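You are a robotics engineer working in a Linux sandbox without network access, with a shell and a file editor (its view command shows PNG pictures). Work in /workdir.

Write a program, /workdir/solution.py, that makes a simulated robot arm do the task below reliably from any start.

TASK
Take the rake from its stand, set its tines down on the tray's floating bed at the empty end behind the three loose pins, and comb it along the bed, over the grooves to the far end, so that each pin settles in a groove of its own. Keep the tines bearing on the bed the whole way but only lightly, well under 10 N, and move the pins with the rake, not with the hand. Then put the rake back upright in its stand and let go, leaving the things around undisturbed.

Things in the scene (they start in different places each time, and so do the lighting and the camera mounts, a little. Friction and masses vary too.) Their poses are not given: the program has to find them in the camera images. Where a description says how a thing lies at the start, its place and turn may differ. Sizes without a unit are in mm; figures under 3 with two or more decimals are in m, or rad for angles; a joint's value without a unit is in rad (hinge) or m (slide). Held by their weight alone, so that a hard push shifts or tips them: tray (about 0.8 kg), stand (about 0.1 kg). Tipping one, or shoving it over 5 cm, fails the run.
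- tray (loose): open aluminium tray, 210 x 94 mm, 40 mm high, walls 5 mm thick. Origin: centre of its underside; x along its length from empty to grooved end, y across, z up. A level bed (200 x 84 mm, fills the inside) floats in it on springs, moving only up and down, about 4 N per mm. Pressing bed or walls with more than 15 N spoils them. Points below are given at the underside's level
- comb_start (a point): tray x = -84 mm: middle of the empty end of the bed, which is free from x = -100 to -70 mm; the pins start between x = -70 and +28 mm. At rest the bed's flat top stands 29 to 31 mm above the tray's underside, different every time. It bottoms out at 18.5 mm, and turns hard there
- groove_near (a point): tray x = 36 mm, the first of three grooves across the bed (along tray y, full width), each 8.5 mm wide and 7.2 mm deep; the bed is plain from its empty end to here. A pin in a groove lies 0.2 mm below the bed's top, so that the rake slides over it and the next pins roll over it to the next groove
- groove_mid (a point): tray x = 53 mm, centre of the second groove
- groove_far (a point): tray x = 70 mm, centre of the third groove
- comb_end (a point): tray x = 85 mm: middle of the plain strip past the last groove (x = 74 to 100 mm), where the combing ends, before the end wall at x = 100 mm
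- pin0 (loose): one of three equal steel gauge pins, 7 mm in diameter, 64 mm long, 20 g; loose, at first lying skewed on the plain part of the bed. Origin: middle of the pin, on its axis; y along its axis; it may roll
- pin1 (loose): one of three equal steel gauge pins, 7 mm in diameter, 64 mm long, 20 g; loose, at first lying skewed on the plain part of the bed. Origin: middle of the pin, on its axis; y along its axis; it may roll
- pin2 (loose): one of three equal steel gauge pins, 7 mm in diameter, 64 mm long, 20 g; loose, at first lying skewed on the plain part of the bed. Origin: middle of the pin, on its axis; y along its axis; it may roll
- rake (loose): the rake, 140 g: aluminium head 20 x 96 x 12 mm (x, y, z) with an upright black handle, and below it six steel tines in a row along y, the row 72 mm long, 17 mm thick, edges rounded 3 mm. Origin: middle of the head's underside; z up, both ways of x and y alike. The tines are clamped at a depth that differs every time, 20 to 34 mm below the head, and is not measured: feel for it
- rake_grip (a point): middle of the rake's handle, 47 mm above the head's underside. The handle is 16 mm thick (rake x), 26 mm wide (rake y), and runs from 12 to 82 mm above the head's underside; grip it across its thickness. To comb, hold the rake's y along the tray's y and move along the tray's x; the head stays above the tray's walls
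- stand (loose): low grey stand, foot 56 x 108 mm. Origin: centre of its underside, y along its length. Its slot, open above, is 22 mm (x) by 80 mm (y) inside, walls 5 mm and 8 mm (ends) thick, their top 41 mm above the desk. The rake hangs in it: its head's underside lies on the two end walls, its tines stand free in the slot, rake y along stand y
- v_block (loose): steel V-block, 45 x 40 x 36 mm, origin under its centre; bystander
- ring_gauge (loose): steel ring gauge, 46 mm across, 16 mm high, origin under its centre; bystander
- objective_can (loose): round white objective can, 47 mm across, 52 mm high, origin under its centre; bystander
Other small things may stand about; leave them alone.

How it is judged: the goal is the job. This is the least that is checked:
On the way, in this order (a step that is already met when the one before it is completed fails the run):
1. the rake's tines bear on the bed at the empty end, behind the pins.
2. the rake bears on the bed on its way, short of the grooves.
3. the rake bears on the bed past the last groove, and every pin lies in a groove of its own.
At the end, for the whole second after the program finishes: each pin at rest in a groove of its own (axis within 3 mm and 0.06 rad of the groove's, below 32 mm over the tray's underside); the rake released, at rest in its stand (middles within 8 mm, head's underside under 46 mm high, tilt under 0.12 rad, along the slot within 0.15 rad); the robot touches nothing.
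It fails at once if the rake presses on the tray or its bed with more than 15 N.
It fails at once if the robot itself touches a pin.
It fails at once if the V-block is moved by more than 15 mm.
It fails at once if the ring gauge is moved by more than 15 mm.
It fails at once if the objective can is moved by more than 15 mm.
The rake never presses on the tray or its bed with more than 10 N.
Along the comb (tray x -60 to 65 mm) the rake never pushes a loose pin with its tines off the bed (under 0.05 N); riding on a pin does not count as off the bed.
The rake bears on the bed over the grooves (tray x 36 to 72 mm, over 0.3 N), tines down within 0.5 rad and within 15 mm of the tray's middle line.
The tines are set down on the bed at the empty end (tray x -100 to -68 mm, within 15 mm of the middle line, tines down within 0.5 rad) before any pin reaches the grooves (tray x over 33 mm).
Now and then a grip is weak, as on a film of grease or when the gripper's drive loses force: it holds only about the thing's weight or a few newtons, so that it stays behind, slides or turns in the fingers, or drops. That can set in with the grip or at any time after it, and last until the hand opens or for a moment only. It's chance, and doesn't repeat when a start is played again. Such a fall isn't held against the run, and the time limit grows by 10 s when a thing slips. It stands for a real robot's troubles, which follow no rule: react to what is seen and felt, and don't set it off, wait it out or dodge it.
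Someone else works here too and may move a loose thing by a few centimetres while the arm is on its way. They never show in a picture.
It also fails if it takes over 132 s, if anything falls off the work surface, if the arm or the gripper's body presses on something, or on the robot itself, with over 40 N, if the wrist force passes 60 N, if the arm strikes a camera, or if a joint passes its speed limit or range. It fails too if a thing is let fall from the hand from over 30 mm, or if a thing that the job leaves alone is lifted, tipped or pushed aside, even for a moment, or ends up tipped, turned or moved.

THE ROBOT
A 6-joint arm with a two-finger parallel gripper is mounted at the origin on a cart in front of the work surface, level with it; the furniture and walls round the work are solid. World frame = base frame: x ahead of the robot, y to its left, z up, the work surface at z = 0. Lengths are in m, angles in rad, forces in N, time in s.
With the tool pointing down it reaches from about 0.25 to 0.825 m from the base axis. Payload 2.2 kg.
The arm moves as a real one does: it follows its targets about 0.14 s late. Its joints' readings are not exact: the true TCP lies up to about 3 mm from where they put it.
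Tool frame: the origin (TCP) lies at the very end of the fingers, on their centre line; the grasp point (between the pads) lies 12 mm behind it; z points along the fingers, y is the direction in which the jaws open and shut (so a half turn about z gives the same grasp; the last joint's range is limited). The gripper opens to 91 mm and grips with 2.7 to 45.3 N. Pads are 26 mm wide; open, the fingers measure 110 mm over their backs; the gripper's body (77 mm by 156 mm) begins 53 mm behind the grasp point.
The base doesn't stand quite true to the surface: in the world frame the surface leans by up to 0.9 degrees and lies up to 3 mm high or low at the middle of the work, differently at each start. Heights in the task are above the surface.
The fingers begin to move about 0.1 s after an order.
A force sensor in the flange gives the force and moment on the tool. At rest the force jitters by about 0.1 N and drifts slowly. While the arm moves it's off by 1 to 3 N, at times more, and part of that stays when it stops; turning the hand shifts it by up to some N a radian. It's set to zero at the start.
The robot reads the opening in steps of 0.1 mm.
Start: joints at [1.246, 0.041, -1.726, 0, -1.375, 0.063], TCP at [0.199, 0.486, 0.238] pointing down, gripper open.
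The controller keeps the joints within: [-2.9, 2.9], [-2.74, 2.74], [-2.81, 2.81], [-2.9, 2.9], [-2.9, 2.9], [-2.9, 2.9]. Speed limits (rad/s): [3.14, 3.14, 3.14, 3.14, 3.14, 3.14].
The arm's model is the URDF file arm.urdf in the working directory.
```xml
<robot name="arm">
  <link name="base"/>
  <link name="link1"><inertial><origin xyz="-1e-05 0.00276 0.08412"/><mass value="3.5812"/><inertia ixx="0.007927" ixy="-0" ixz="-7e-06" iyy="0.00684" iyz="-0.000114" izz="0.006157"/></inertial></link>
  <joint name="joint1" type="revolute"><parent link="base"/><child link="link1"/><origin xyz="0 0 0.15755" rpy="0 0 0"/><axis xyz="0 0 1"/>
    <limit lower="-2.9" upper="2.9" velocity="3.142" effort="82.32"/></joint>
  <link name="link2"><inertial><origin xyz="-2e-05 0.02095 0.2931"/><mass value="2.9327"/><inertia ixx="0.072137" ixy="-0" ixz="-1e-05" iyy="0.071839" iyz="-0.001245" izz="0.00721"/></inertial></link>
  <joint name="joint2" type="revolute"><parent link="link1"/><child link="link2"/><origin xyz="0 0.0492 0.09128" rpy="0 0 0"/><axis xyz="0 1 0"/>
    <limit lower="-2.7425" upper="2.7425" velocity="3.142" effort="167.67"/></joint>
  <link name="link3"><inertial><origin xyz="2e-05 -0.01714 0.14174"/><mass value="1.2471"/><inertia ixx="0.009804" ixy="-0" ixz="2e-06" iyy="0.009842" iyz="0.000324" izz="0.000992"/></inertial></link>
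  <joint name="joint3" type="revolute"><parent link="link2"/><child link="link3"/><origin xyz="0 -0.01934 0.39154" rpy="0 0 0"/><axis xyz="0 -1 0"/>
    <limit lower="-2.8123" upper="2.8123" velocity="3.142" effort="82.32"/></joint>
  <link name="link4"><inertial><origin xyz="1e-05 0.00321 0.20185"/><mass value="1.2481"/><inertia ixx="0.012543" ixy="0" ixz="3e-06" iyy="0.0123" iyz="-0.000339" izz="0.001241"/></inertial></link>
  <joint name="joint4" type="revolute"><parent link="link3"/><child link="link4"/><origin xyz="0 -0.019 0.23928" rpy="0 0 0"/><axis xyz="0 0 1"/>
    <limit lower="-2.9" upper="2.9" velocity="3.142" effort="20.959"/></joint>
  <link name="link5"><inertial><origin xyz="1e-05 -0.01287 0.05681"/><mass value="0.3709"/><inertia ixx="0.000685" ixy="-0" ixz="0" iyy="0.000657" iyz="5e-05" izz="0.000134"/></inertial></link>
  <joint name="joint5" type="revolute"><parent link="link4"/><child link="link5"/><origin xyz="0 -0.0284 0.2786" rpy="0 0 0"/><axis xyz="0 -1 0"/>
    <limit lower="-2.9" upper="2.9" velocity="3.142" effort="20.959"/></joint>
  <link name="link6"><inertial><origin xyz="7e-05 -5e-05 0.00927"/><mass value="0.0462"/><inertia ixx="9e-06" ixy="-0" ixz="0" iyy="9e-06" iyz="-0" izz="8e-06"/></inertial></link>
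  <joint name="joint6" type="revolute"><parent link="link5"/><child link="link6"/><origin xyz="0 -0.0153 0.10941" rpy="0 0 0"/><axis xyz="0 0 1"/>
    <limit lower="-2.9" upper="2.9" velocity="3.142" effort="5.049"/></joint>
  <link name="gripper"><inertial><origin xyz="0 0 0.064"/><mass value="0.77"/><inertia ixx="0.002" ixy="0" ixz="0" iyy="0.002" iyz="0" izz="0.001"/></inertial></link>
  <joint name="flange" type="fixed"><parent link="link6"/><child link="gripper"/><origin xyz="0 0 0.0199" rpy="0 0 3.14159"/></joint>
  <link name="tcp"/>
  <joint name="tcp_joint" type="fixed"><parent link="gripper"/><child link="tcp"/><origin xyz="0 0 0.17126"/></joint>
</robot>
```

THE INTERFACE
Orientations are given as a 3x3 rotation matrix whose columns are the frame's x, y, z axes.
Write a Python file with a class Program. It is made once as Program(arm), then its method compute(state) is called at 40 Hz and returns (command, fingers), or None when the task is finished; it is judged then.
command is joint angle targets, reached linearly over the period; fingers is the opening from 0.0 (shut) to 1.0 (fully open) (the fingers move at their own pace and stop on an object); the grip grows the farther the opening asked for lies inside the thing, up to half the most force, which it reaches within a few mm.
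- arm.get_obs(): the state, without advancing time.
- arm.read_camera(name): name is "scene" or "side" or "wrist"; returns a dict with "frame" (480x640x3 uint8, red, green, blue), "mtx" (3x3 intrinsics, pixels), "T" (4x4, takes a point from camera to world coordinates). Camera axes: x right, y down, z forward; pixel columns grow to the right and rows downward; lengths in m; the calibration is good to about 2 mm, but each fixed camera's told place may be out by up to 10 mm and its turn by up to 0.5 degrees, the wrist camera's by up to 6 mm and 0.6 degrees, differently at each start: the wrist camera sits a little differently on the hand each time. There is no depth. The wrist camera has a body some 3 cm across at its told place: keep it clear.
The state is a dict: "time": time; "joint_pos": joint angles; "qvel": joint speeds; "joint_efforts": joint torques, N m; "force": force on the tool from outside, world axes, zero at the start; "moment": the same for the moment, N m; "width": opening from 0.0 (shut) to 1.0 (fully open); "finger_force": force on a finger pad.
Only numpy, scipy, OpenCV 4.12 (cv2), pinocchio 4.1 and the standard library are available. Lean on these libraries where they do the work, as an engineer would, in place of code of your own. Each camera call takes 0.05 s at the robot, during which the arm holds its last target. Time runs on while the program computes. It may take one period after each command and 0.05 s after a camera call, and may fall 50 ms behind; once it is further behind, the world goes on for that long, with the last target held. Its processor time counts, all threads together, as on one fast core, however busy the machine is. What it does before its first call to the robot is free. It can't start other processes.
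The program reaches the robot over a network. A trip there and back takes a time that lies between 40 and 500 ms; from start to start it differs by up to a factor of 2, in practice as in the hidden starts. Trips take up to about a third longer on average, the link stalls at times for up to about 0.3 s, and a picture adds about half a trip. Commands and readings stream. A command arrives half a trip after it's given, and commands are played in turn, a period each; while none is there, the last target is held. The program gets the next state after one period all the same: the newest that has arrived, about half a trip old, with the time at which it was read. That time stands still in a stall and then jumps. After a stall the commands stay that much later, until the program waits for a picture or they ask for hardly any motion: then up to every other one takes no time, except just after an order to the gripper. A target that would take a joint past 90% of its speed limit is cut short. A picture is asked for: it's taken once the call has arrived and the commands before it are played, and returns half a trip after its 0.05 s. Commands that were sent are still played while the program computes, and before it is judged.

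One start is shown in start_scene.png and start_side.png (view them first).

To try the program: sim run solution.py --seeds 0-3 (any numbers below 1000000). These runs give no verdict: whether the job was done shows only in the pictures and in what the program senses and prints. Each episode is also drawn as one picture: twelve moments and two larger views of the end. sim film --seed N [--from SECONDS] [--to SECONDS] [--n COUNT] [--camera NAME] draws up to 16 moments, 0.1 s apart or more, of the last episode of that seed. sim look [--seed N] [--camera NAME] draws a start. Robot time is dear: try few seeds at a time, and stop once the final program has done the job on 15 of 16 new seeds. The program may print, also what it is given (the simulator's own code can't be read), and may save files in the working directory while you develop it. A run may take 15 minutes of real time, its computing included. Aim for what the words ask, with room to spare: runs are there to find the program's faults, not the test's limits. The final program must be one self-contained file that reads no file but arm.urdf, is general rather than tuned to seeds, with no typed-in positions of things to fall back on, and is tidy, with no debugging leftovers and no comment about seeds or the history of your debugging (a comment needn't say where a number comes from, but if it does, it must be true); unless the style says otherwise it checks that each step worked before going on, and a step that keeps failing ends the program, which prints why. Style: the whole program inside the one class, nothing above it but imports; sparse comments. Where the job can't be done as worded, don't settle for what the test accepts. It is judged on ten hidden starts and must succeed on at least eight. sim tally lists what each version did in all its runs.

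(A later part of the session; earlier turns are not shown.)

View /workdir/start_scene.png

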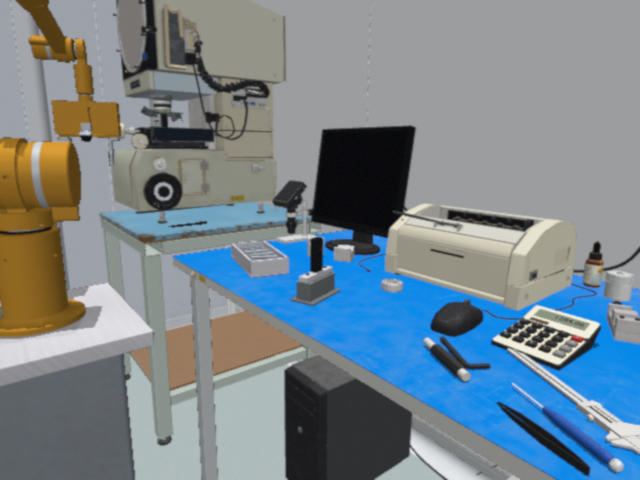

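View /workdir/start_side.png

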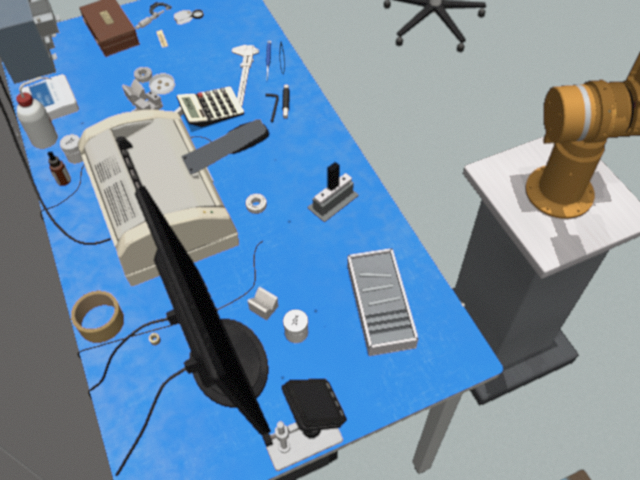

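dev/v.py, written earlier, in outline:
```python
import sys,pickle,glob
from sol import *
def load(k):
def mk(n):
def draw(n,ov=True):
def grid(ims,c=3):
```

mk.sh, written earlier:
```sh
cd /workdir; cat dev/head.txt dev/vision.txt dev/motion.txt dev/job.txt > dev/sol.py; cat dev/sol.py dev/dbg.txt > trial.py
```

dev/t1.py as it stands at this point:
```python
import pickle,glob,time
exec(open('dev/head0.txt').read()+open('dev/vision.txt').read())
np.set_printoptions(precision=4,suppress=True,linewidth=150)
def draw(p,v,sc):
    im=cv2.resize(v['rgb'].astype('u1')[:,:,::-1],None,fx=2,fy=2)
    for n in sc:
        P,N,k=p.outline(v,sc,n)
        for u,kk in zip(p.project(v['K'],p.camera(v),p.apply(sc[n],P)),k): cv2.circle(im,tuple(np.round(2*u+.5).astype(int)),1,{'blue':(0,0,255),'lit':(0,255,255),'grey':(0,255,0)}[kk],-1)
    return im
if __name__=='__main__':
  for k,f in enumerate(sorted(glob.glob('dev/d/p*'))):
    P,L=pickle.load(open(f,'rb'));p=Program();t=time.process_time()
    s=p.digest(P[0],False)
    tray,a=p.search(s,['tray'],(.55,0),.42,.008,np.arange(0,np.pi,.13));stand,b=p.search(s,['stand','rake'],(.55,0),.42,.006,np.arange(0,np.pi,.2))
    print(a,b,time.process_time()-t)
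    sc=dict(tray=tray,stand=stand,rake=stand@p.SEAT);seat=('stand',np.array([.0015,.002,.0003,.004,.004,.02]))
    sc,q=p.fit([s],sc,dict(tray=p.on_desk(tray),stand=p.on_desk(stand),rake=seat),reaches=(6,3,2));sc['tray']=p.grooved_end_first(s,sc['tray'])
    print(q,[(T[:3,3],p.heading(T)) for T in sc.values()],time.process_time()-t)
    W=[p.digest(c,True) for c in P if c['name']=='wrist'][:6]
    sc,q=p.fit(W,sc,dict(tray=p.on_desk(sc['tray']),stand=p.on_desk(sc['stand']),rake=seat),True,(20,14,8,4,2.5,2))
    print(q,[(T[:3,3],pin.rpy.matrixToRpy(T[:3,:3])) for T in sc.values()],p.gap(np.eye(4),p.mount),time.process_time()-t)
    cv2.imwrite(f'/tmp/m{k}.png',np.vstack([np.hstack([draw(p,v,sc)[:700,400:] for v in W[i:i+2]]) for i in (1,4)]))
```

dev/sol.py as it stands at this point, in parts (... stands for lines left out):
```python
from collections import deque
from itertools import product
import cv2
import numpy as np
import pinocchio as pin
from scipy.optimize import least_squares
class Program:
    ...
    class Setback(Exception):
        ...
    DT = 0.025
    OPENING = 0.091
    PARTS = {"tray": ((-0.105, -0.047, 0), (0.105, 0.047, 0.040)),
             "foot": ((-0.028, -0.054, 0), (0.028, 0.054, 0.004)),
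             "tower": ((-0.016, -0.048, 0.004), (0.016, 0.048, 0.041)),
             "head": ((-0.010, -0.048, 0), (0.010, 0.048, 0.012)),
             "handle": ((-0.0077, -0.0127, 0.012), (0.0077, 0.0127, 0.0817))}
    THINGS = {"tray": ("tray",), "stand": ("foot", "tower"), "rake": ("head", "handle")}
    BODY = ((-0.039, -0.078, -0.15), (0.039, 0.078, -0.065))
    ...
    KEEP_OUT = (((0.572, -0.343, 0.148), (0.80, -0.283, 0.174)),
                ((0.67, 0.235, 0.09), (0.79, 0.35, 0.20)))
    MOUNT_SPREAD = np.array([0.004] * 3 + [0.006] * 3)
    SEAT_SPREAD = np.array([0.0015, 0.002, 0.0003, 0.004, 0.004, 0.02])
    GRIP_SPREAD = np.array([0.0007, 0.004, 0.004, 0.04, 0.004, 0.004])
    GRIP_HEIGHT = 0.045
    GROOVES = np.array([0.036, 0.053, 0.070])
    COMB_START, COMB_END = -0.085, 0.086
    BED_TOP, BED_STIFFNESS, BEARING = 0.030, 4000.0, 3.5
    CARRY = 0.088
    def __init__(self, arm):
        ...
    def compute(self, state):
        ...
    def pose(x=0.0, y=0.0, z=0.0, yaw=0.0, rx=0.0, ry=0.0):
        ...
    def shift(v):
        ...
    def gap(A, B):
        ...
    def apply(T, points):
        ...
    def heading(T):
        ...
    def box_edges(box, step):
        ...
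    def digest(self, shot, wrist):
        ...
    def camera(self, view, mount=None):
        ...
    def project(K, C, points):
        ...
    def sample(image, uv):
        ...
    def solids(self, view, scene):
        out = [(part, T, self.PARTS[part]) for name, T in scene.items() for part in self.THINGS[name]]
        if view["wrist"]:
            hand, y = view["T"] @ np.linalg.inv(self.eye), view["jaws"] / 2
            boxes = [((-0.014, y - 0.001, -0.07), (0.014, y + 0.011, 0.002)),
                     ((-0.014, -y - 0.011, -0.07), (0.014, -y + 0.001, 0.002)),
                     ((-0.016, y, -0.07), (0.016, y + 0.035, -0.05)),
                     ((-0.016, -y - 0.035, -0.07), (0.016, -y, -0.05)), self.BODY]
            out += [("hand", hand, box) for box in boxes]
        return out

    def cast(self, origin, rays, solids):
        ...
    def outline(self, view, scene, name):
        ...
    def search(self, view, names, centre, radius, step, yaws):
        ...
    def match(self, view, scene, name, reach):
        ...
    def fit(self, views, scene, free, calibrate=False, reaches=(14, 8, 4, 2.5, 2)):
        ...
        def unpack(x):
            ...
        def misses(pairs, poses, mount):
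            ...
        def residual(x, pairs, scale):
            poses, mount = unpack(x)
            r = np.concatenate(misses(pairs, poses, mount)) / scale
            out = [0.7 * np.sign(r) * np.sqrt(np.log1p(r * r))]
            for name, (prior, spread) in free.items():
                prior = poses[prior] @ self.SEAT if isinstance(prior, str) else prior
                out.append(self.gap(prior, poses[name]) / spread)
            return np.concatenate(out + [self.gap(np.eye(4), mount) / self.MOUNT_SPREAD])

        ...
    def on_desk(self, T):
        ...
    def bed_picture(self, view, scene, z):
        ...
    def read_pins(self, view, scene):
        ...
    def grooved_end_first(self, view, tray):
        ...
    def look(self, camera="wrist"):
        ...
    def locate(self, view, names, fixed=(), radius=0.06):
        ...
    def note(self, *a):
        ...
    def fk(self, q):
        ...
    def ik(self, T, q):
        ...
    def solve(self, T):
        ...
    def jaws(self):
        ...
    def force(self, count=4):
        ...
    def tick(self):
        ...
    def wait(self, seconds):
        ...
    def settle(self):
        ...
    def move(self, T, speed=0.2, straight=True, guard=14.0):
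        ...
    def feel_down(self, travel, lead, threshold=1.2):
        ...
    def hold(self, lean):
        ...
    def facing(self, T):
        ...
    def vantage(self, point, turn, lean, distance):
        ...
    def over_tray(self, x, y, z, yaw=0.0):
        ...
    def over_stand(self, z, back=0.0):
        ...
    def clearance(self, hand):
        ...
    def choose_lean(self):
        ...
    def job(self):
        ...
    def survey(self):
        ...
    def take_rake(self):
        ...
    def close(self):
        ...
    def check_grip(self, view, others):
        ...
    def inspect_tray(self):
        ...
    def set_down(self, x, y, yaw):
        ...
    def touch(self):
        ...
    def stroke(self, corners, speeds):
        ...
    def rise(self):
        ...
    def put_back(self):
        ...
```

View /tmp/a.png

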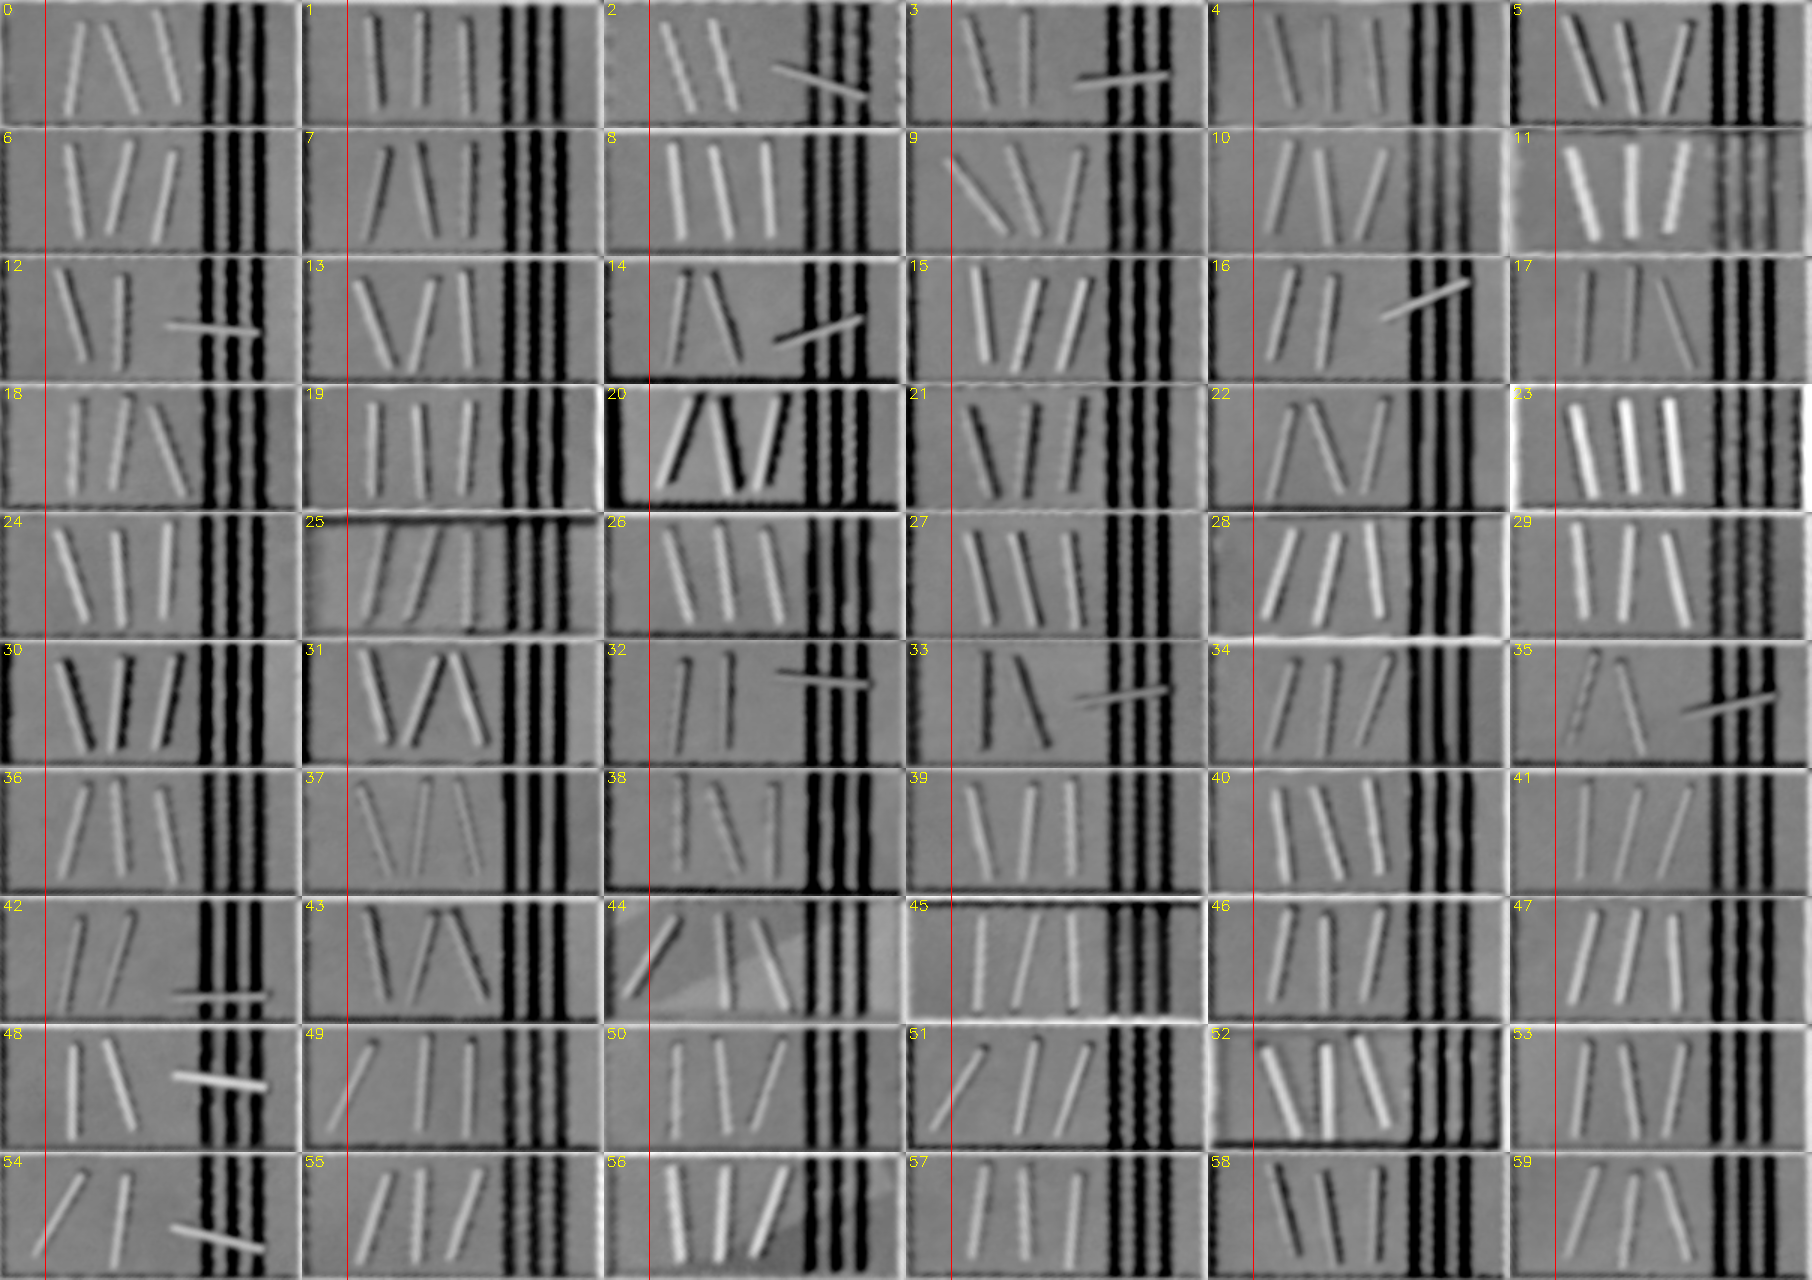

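```bash
cd /workdir; cat > dev/exp1.txt <<'E'
_D = Program
class Program(_D):
    def pins(s):
        v = yield from s.look()
        sc = dict(tray=s.scene['tray'], rake=v['T'] @ np.linalg.inv(s.eye) @ s.grip)
        f, P = s.read_pins(v, sc); s.note('pins', v, sc, ''); print('   ', f.astype(int), (np.array(P).reshape(-1,3)*(1e3,1e3,57.3)).round().tolist())
    def job(s):
        global VERBOSE; VERBOSE=False
        yield from s.survey()
        yield from s.take_rake()
        yield from s.inspect_tray()
        yield from s.pins()
        yield from s.set_down(s.COMB_START, 0, 0)
        yield from s.rise()
        yield from s.set_down(.0885, 0, 0)
        x = .0885
        for k in range(8):
            yield from s.stroke([(x,0,0),(x-.01,0,0)], (.012,)); x -= .01
            print('rake face', round(x*1e3-8.5)); yield from s.pins()
        rake = s.fk(s.q) @ s.grip; s.grip=None; s.fingers=1
        yield from s.wait(1)
        yield from s.move(s.pose(z=.11) @ s.fk(s.q))
        yield from s.move(s.vantage(rake[:3,3]+(0,0,-.02), 1.0, .6, .30), straight=False)
        yield from s.move(s.vantage(rake[:3,3]+(0,0,-.02), 1.2, 1.0, .24), straight=False)
        v = yield from s.look(); s.note('side', v, dict(rake=rake), '')
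E
sh dev/mk.sh; cat trial.py dev/exp1.txt > exp.py; sim run exp.py --seeds 2; python - <<'E'
import sys;sys.path.insert(0,'dev')
from v import *
N,L=load(-1);P=[n for n in N if n['tag'] in('pins','side')]
cv2.imwrite('/tmp/a.png',grid([draw(n,False) for n in P[1:]]));curves(L,'/tmp/b.png')
E
```

View /tmp/a.png

```text
seed 2: ran (64.7 s, 2.67 s of it while the program computed)
  peaks (forces smoothed over 0.04 s; joint_speed as a share of its limit): {'wrist_N': 34.72, 'joint_speed': 0.61}
  printed:
        [0 0 0] [[47.0, 13.0, 18.0], [-51.0, 2.0, 72.0], [-20.0, 2.0, 75.0]]
    rake face 70
        [0 0 0] [[91.0, -12.0, -90.0], [-24.0, 2.0, 78.0], [-55.0, 1.0, 75.0]]
    rake face 60
        [0 0 0] [[-23.0, 3.0, 78.0], [-55.0, 1.0, 75.0], [-28.0, 6.0, -90.0]]
    rake face 50
        [0 0 0] [[-23.0, 3.0, 78.0], [-54.0, 3.0, 75.0], [51.0, -13.0, 66.0]]
    rake face 40
        [0 0 0] [[-23.0, 3.0, 78.0], [-54.0, 3.0, 75.0], [4.0, -2.0, 39.0]]
    rake face 30
        [0 0 0] [[-24.0, 3.0, 81.0], [-54.0, 3.0, 75.0], [72.0, 5.0, 66.0]]
    rake face 20
        [0 0 0] [[-54.0, 2.0, 75.0], [-22.0, 8.0, 78.0], [72.0, -2.0, 30.0]]
    rake face 10
        [0 0 0] [[-54.0, 2.0, 75.0], [-23.0, 3.0, 78.0], [44.0, -11.0, 63.0]]
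    rake face 0
        [0 0 0] [[-54.0, 4.0, 78.0], [-15.0, -2.0, 78.0], [-23.0, 1.0, 75.0]]
    dev/d/r1799219253211.pk lean 20 bed [0.05235364 0.00675261] Fz 1.3..4.3 Fxy 1.7
seed 2 drawn, picture: /workdir/pics/film_7_2.png
1 run
```

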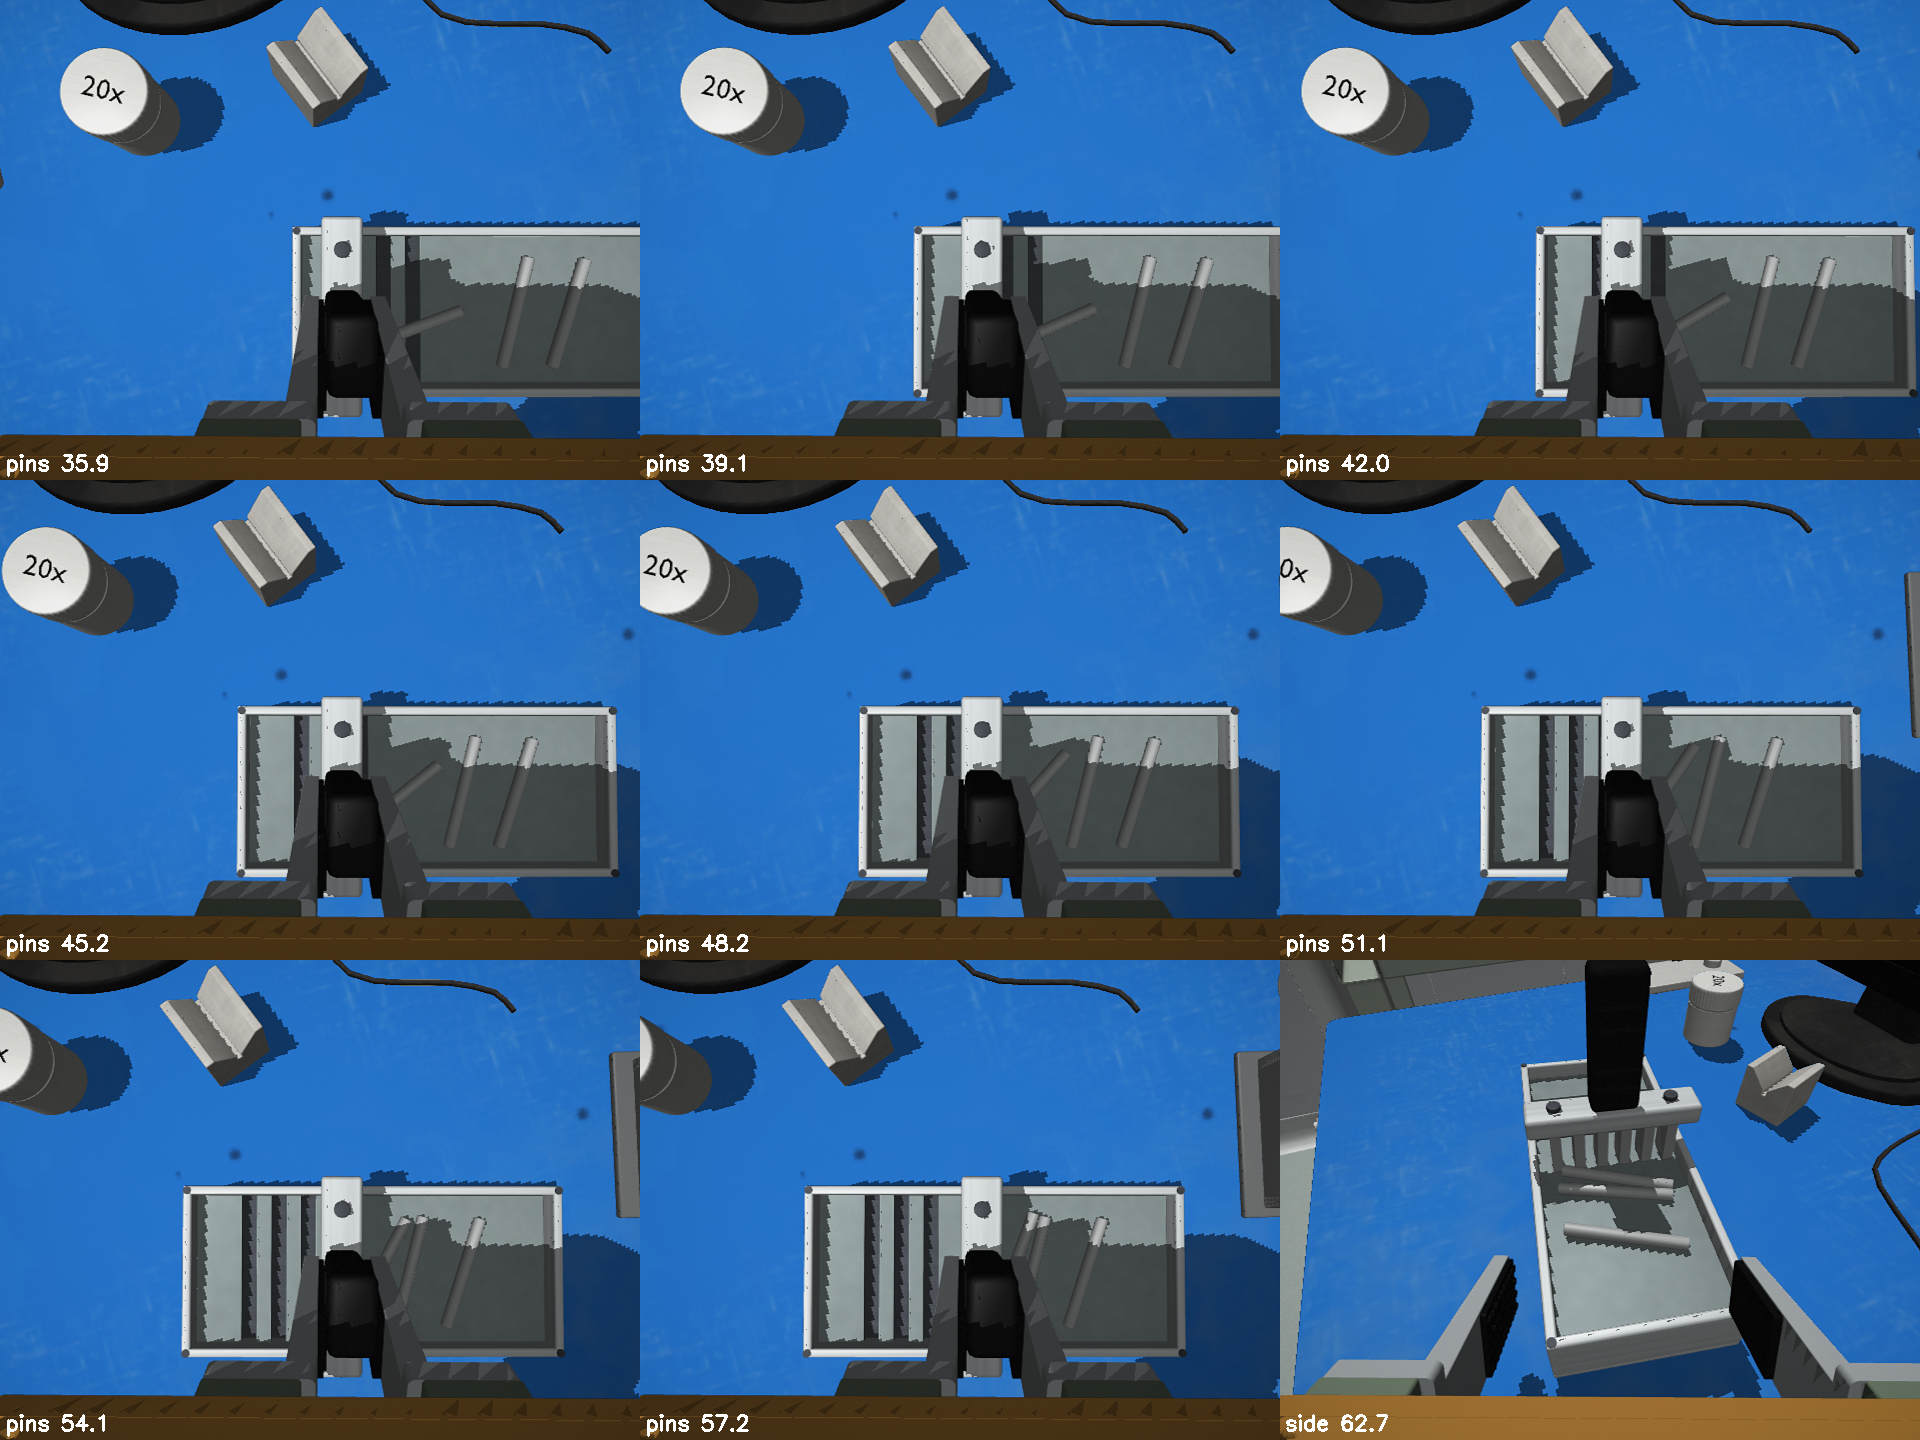

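View /tmp/b.png

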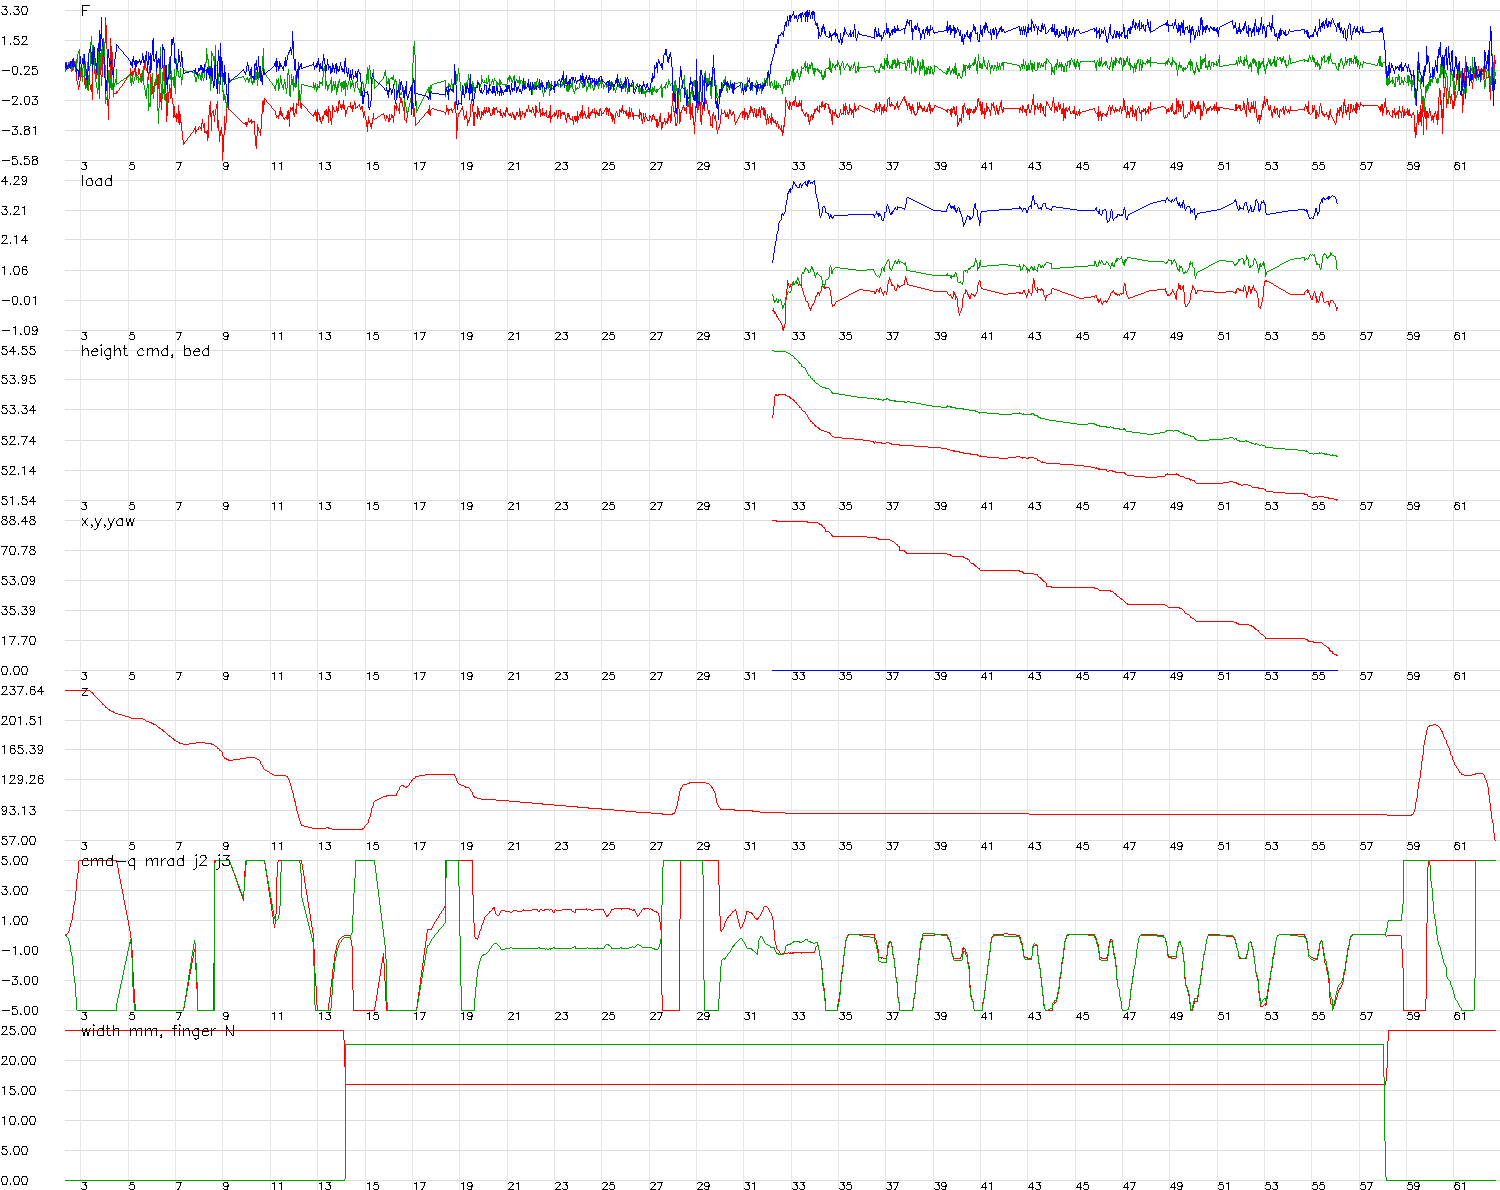

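```bash
cd /workdir; cat > dev/t5.py <<'E'
from v import *
ims=[]
for k in (0,1):
    N,L=load(k)
    for n in N:
        if n['tag'] not in('grip','pins'): continue
        p,v=mk(n);hand=v['T']@np.linalg.inv(p.eye);G=np.linalg.inv(p.hold(np.radians(20*k)));sc=dict(n['scene'],rake=hand@G)
        sc,sh=p.fit([v],sc,dict(rake=(sc['rake'],p.GRIP_SPREAD)),reaches=(8,4,2.5,2));print(k,n['t'],sh,p.gap(G,np.linalg.inv(hand)@sc['rake'])*1e3)
        n['scene']=sc;ims.append(cv2.resize(draw(n)[170:440,280:440],None,fx=2,fy=2,interpolation=0))
cv2.imwrite('/tmp/a.png',grid(ims[:12],6))
E
OMP_NUM_THREADS=1 python dev/t5.py
```

View /tmp/a.png

```text
0 14.3833 {'rake': 0.8918918918918919} [-1.1757  0.7415  0.1261 -5.7568 -0.809   2.2913]
0 16.8667 {'rake': 0.9264705882352942} [-1.2841  1.6937  1.6397  7.5217 -1.1727 -0.3289]
0 41.7667 {'rake': 0.8674698795180723} [-1.4531  2.6233 -2.4676 34.1114  2.0209 -0.8537]
0 43.875 {'rake': 0.8918918918918919} [-1.4096  0.7523 -0.0657 -7.67    0.118   1.1925]
1 15.3917 {'rake': 0.8974358974358975} [  0.723   -0.5348  -0.6483 -23.264    0.4957  -0.2345]
1 17.175 {'rake': 0.7073170731707317} [  1.0912  -0.1433  -2.5014 -22.6252   0.7401  -0.1667]
1 17.8333 {'rake': 0.6530612244897959} [  0.0796   0.196    3.5923 -23.8569  -0.4911  -0.0835]
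1 35.8917 {'rake': 0.75} [  1.2972  -2.0049   0.9675 -51.5083   1.2329  -0.1913]
1 39.0667 {'rake': 0.75} [  1.0347  -2.0372   1.4743 -57.0586   1.1079  -0.4505]
1 42.0167 {'rake': 0.9512195121951219} [  1.1848  -2.0295   0.7008 -55.1321   1.2776  -0.3228]
1 45.2167 {'rake': 0.75} [  1.0099  -2.0748   1.3653 -56.2939   1.0532  -0.3688]
1 48.2 {'rake': 0.8} [  0.7519  -1.889    1.0465 -36.0672   0.6719  -0.2604]
1 51.1167 {'rake': 0.925} [  1.0781  -2.0228   0.5898 -47.58     1.0322  -0.5672]
1 54.1083 {'rake': 0.725} [  1.2909  -2.0844   1.4102 -50.9697   1.1784  -0.6629]
1 57.2 {'rake': 0.75} [  1.3948  -2.1505   2.5719 -49.7889   1.179   -0.4857]
```

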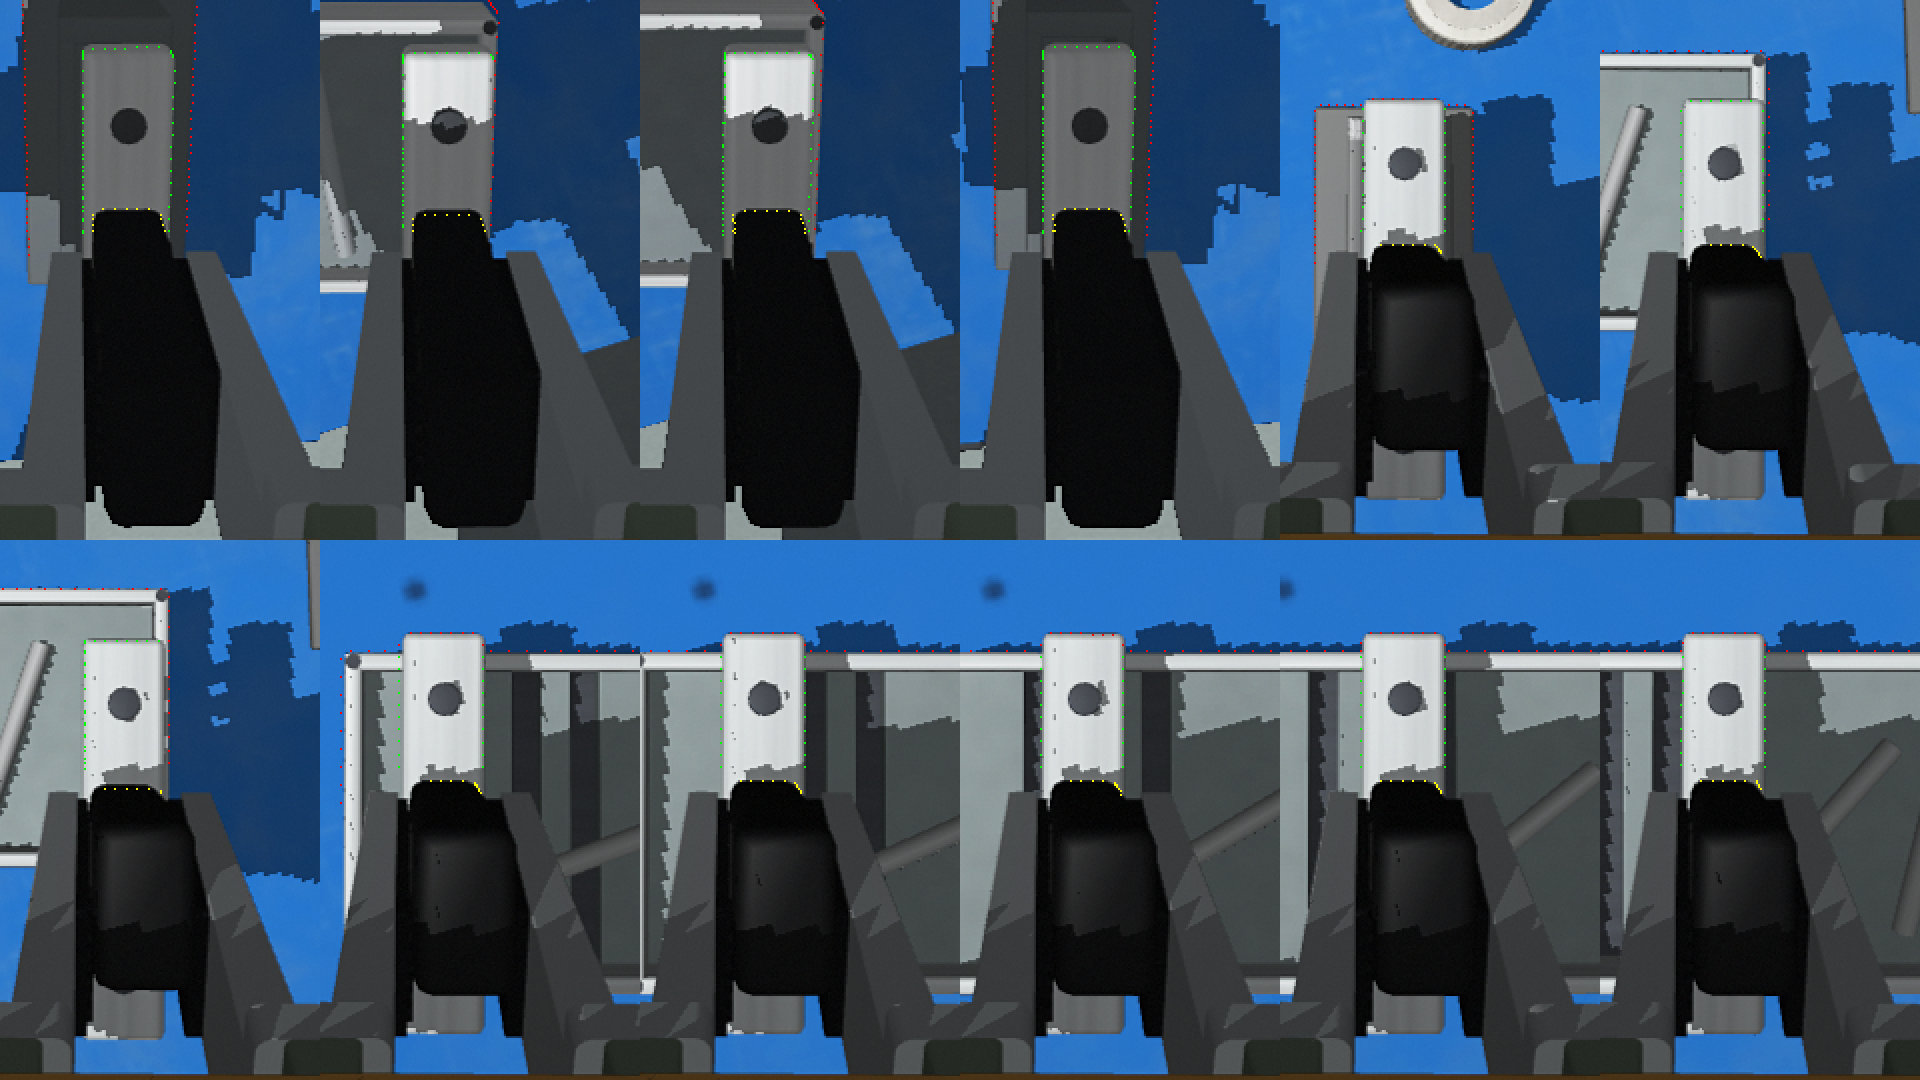

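```bash
cd /workdir; python - <<'E'
s=open('dev/vision.txt').read()
a=s.index("            boxes = [((-0.014");b=s.index('            out += [("hand"')
s=s[:a]+'''            boxes = [((-0.04, -0.08, -0.15), (0.04, 0.08, -0.1))]
            for lo, hi in (((-0.014, y, -0.1), (0.014, y + 0.011, 0.002)),
                           ((-0.016, y, -0.1), (0.016, y + 0.035, -0.05))):
                boxes += [(lo, hi), ((lo[0], -hi[1], lo[2]), (hi[0], -lo[1], hi[2]))]
'''+s[b:]
s=s.replace('''                prior = poses[prior] @ self.SEAT if isinstance(prior, str) else prior
                out.append(self.gap(prior, poses[name]) / spread)
''','''                seated = isinstance(prior, str)
                pivot = self.pose(z=self.GRIP_HEIGHT if name == "rake" and not seated else 0)
                prior = poses[prior] @ self.SEAT if seated else prior
                out.append(self.gap(prior @ pivot, poses[name] @ pivot) / spread)
''')
open('dev/vision.txt','w').write(s)
E
sed -i 's/GRIP_SPREAD = .*/GRIP_SPREAD = np.array([0.001, 0.0015, 0.002, 0.02, 0.003, 0.003])/' dev/head.txt; sh dev/mk.sh; OMP_NUM_THREADS=1 python dev/t5.py
```

View /tmp/a.png

```text
0 14.3833 {'rake': 0.5363636363636364} [-1.176   0.8405  0.2334  2.5683 -0.0043  1.5538]
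0 16.8667 {'rake': 0.6517857142857143} [-1.3038  1.7093  1.5682  8.78    0.3232 -0.0329]
0 41.7667 {'rake': 0.6302521008403361} [-1.4842  2.4636 -2.2941 25.1817  1.6335  0.1724]
0 43.875 {'rake': 0.646551724137931} [-1.4156  0.7819  0.2129  0.5467  1.6461  1.0979]
1 15.3917 {'rake': 0.74} [ 0.8447 -0.2201  0.1649  4.0256  0.2419 -0.3453]
1 17.175 {'rake': 0.7647058823529411} [ 1.2508  0.2379 -1.0805  5.0564  0.9403 -0.9985]
1 17.8333 {'rake': 0.6896551724137931} [ 0.1031  0.2043 -0.2403  7.8935 -0.0672 -0.8435]
1 35.8917 {'rake': 0.7333333333333333} [  1.3996  -1.7588   1.5221 -33.394    0.3712  -0.8089]
1 39.0667 {'rake': 0.7727272727272727} [  1.097   -1.7757   1.7498 -36.1326   0.5494  -0.739 ]
1 42.0167 {'rake': 0.9333333333333333} [  1.2886  -1.7607   1.2618 -35.2456   0.4982  -0.9336]
1 45.2167 {'rake': 0.7727272727272727} [  1.1783  -1.8266   2.0223 -38.3034   0.5775  -0.7563]
1 48.2 {'rake': 0.8888888888888888} [  1.3163  -1.8397   1.5067 -36.4686   0.496   -0.9926]
1 51.1167 {'rake': 0.9333333333333333} [  1.2544  -1.8701   1.1567 -38.1375   0.5861  -1.1617]
1 54.1083 {'rake': 0.7333333333333333} [  1.4273  -1.8618   2.1207 -35.0329   0.3511  -1.1519]
1 57.2 {'rake': 0.7777777777777778} [  1.3941  -1.9327   2.2048 -37.0926   0.4191  -1.0541]
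```

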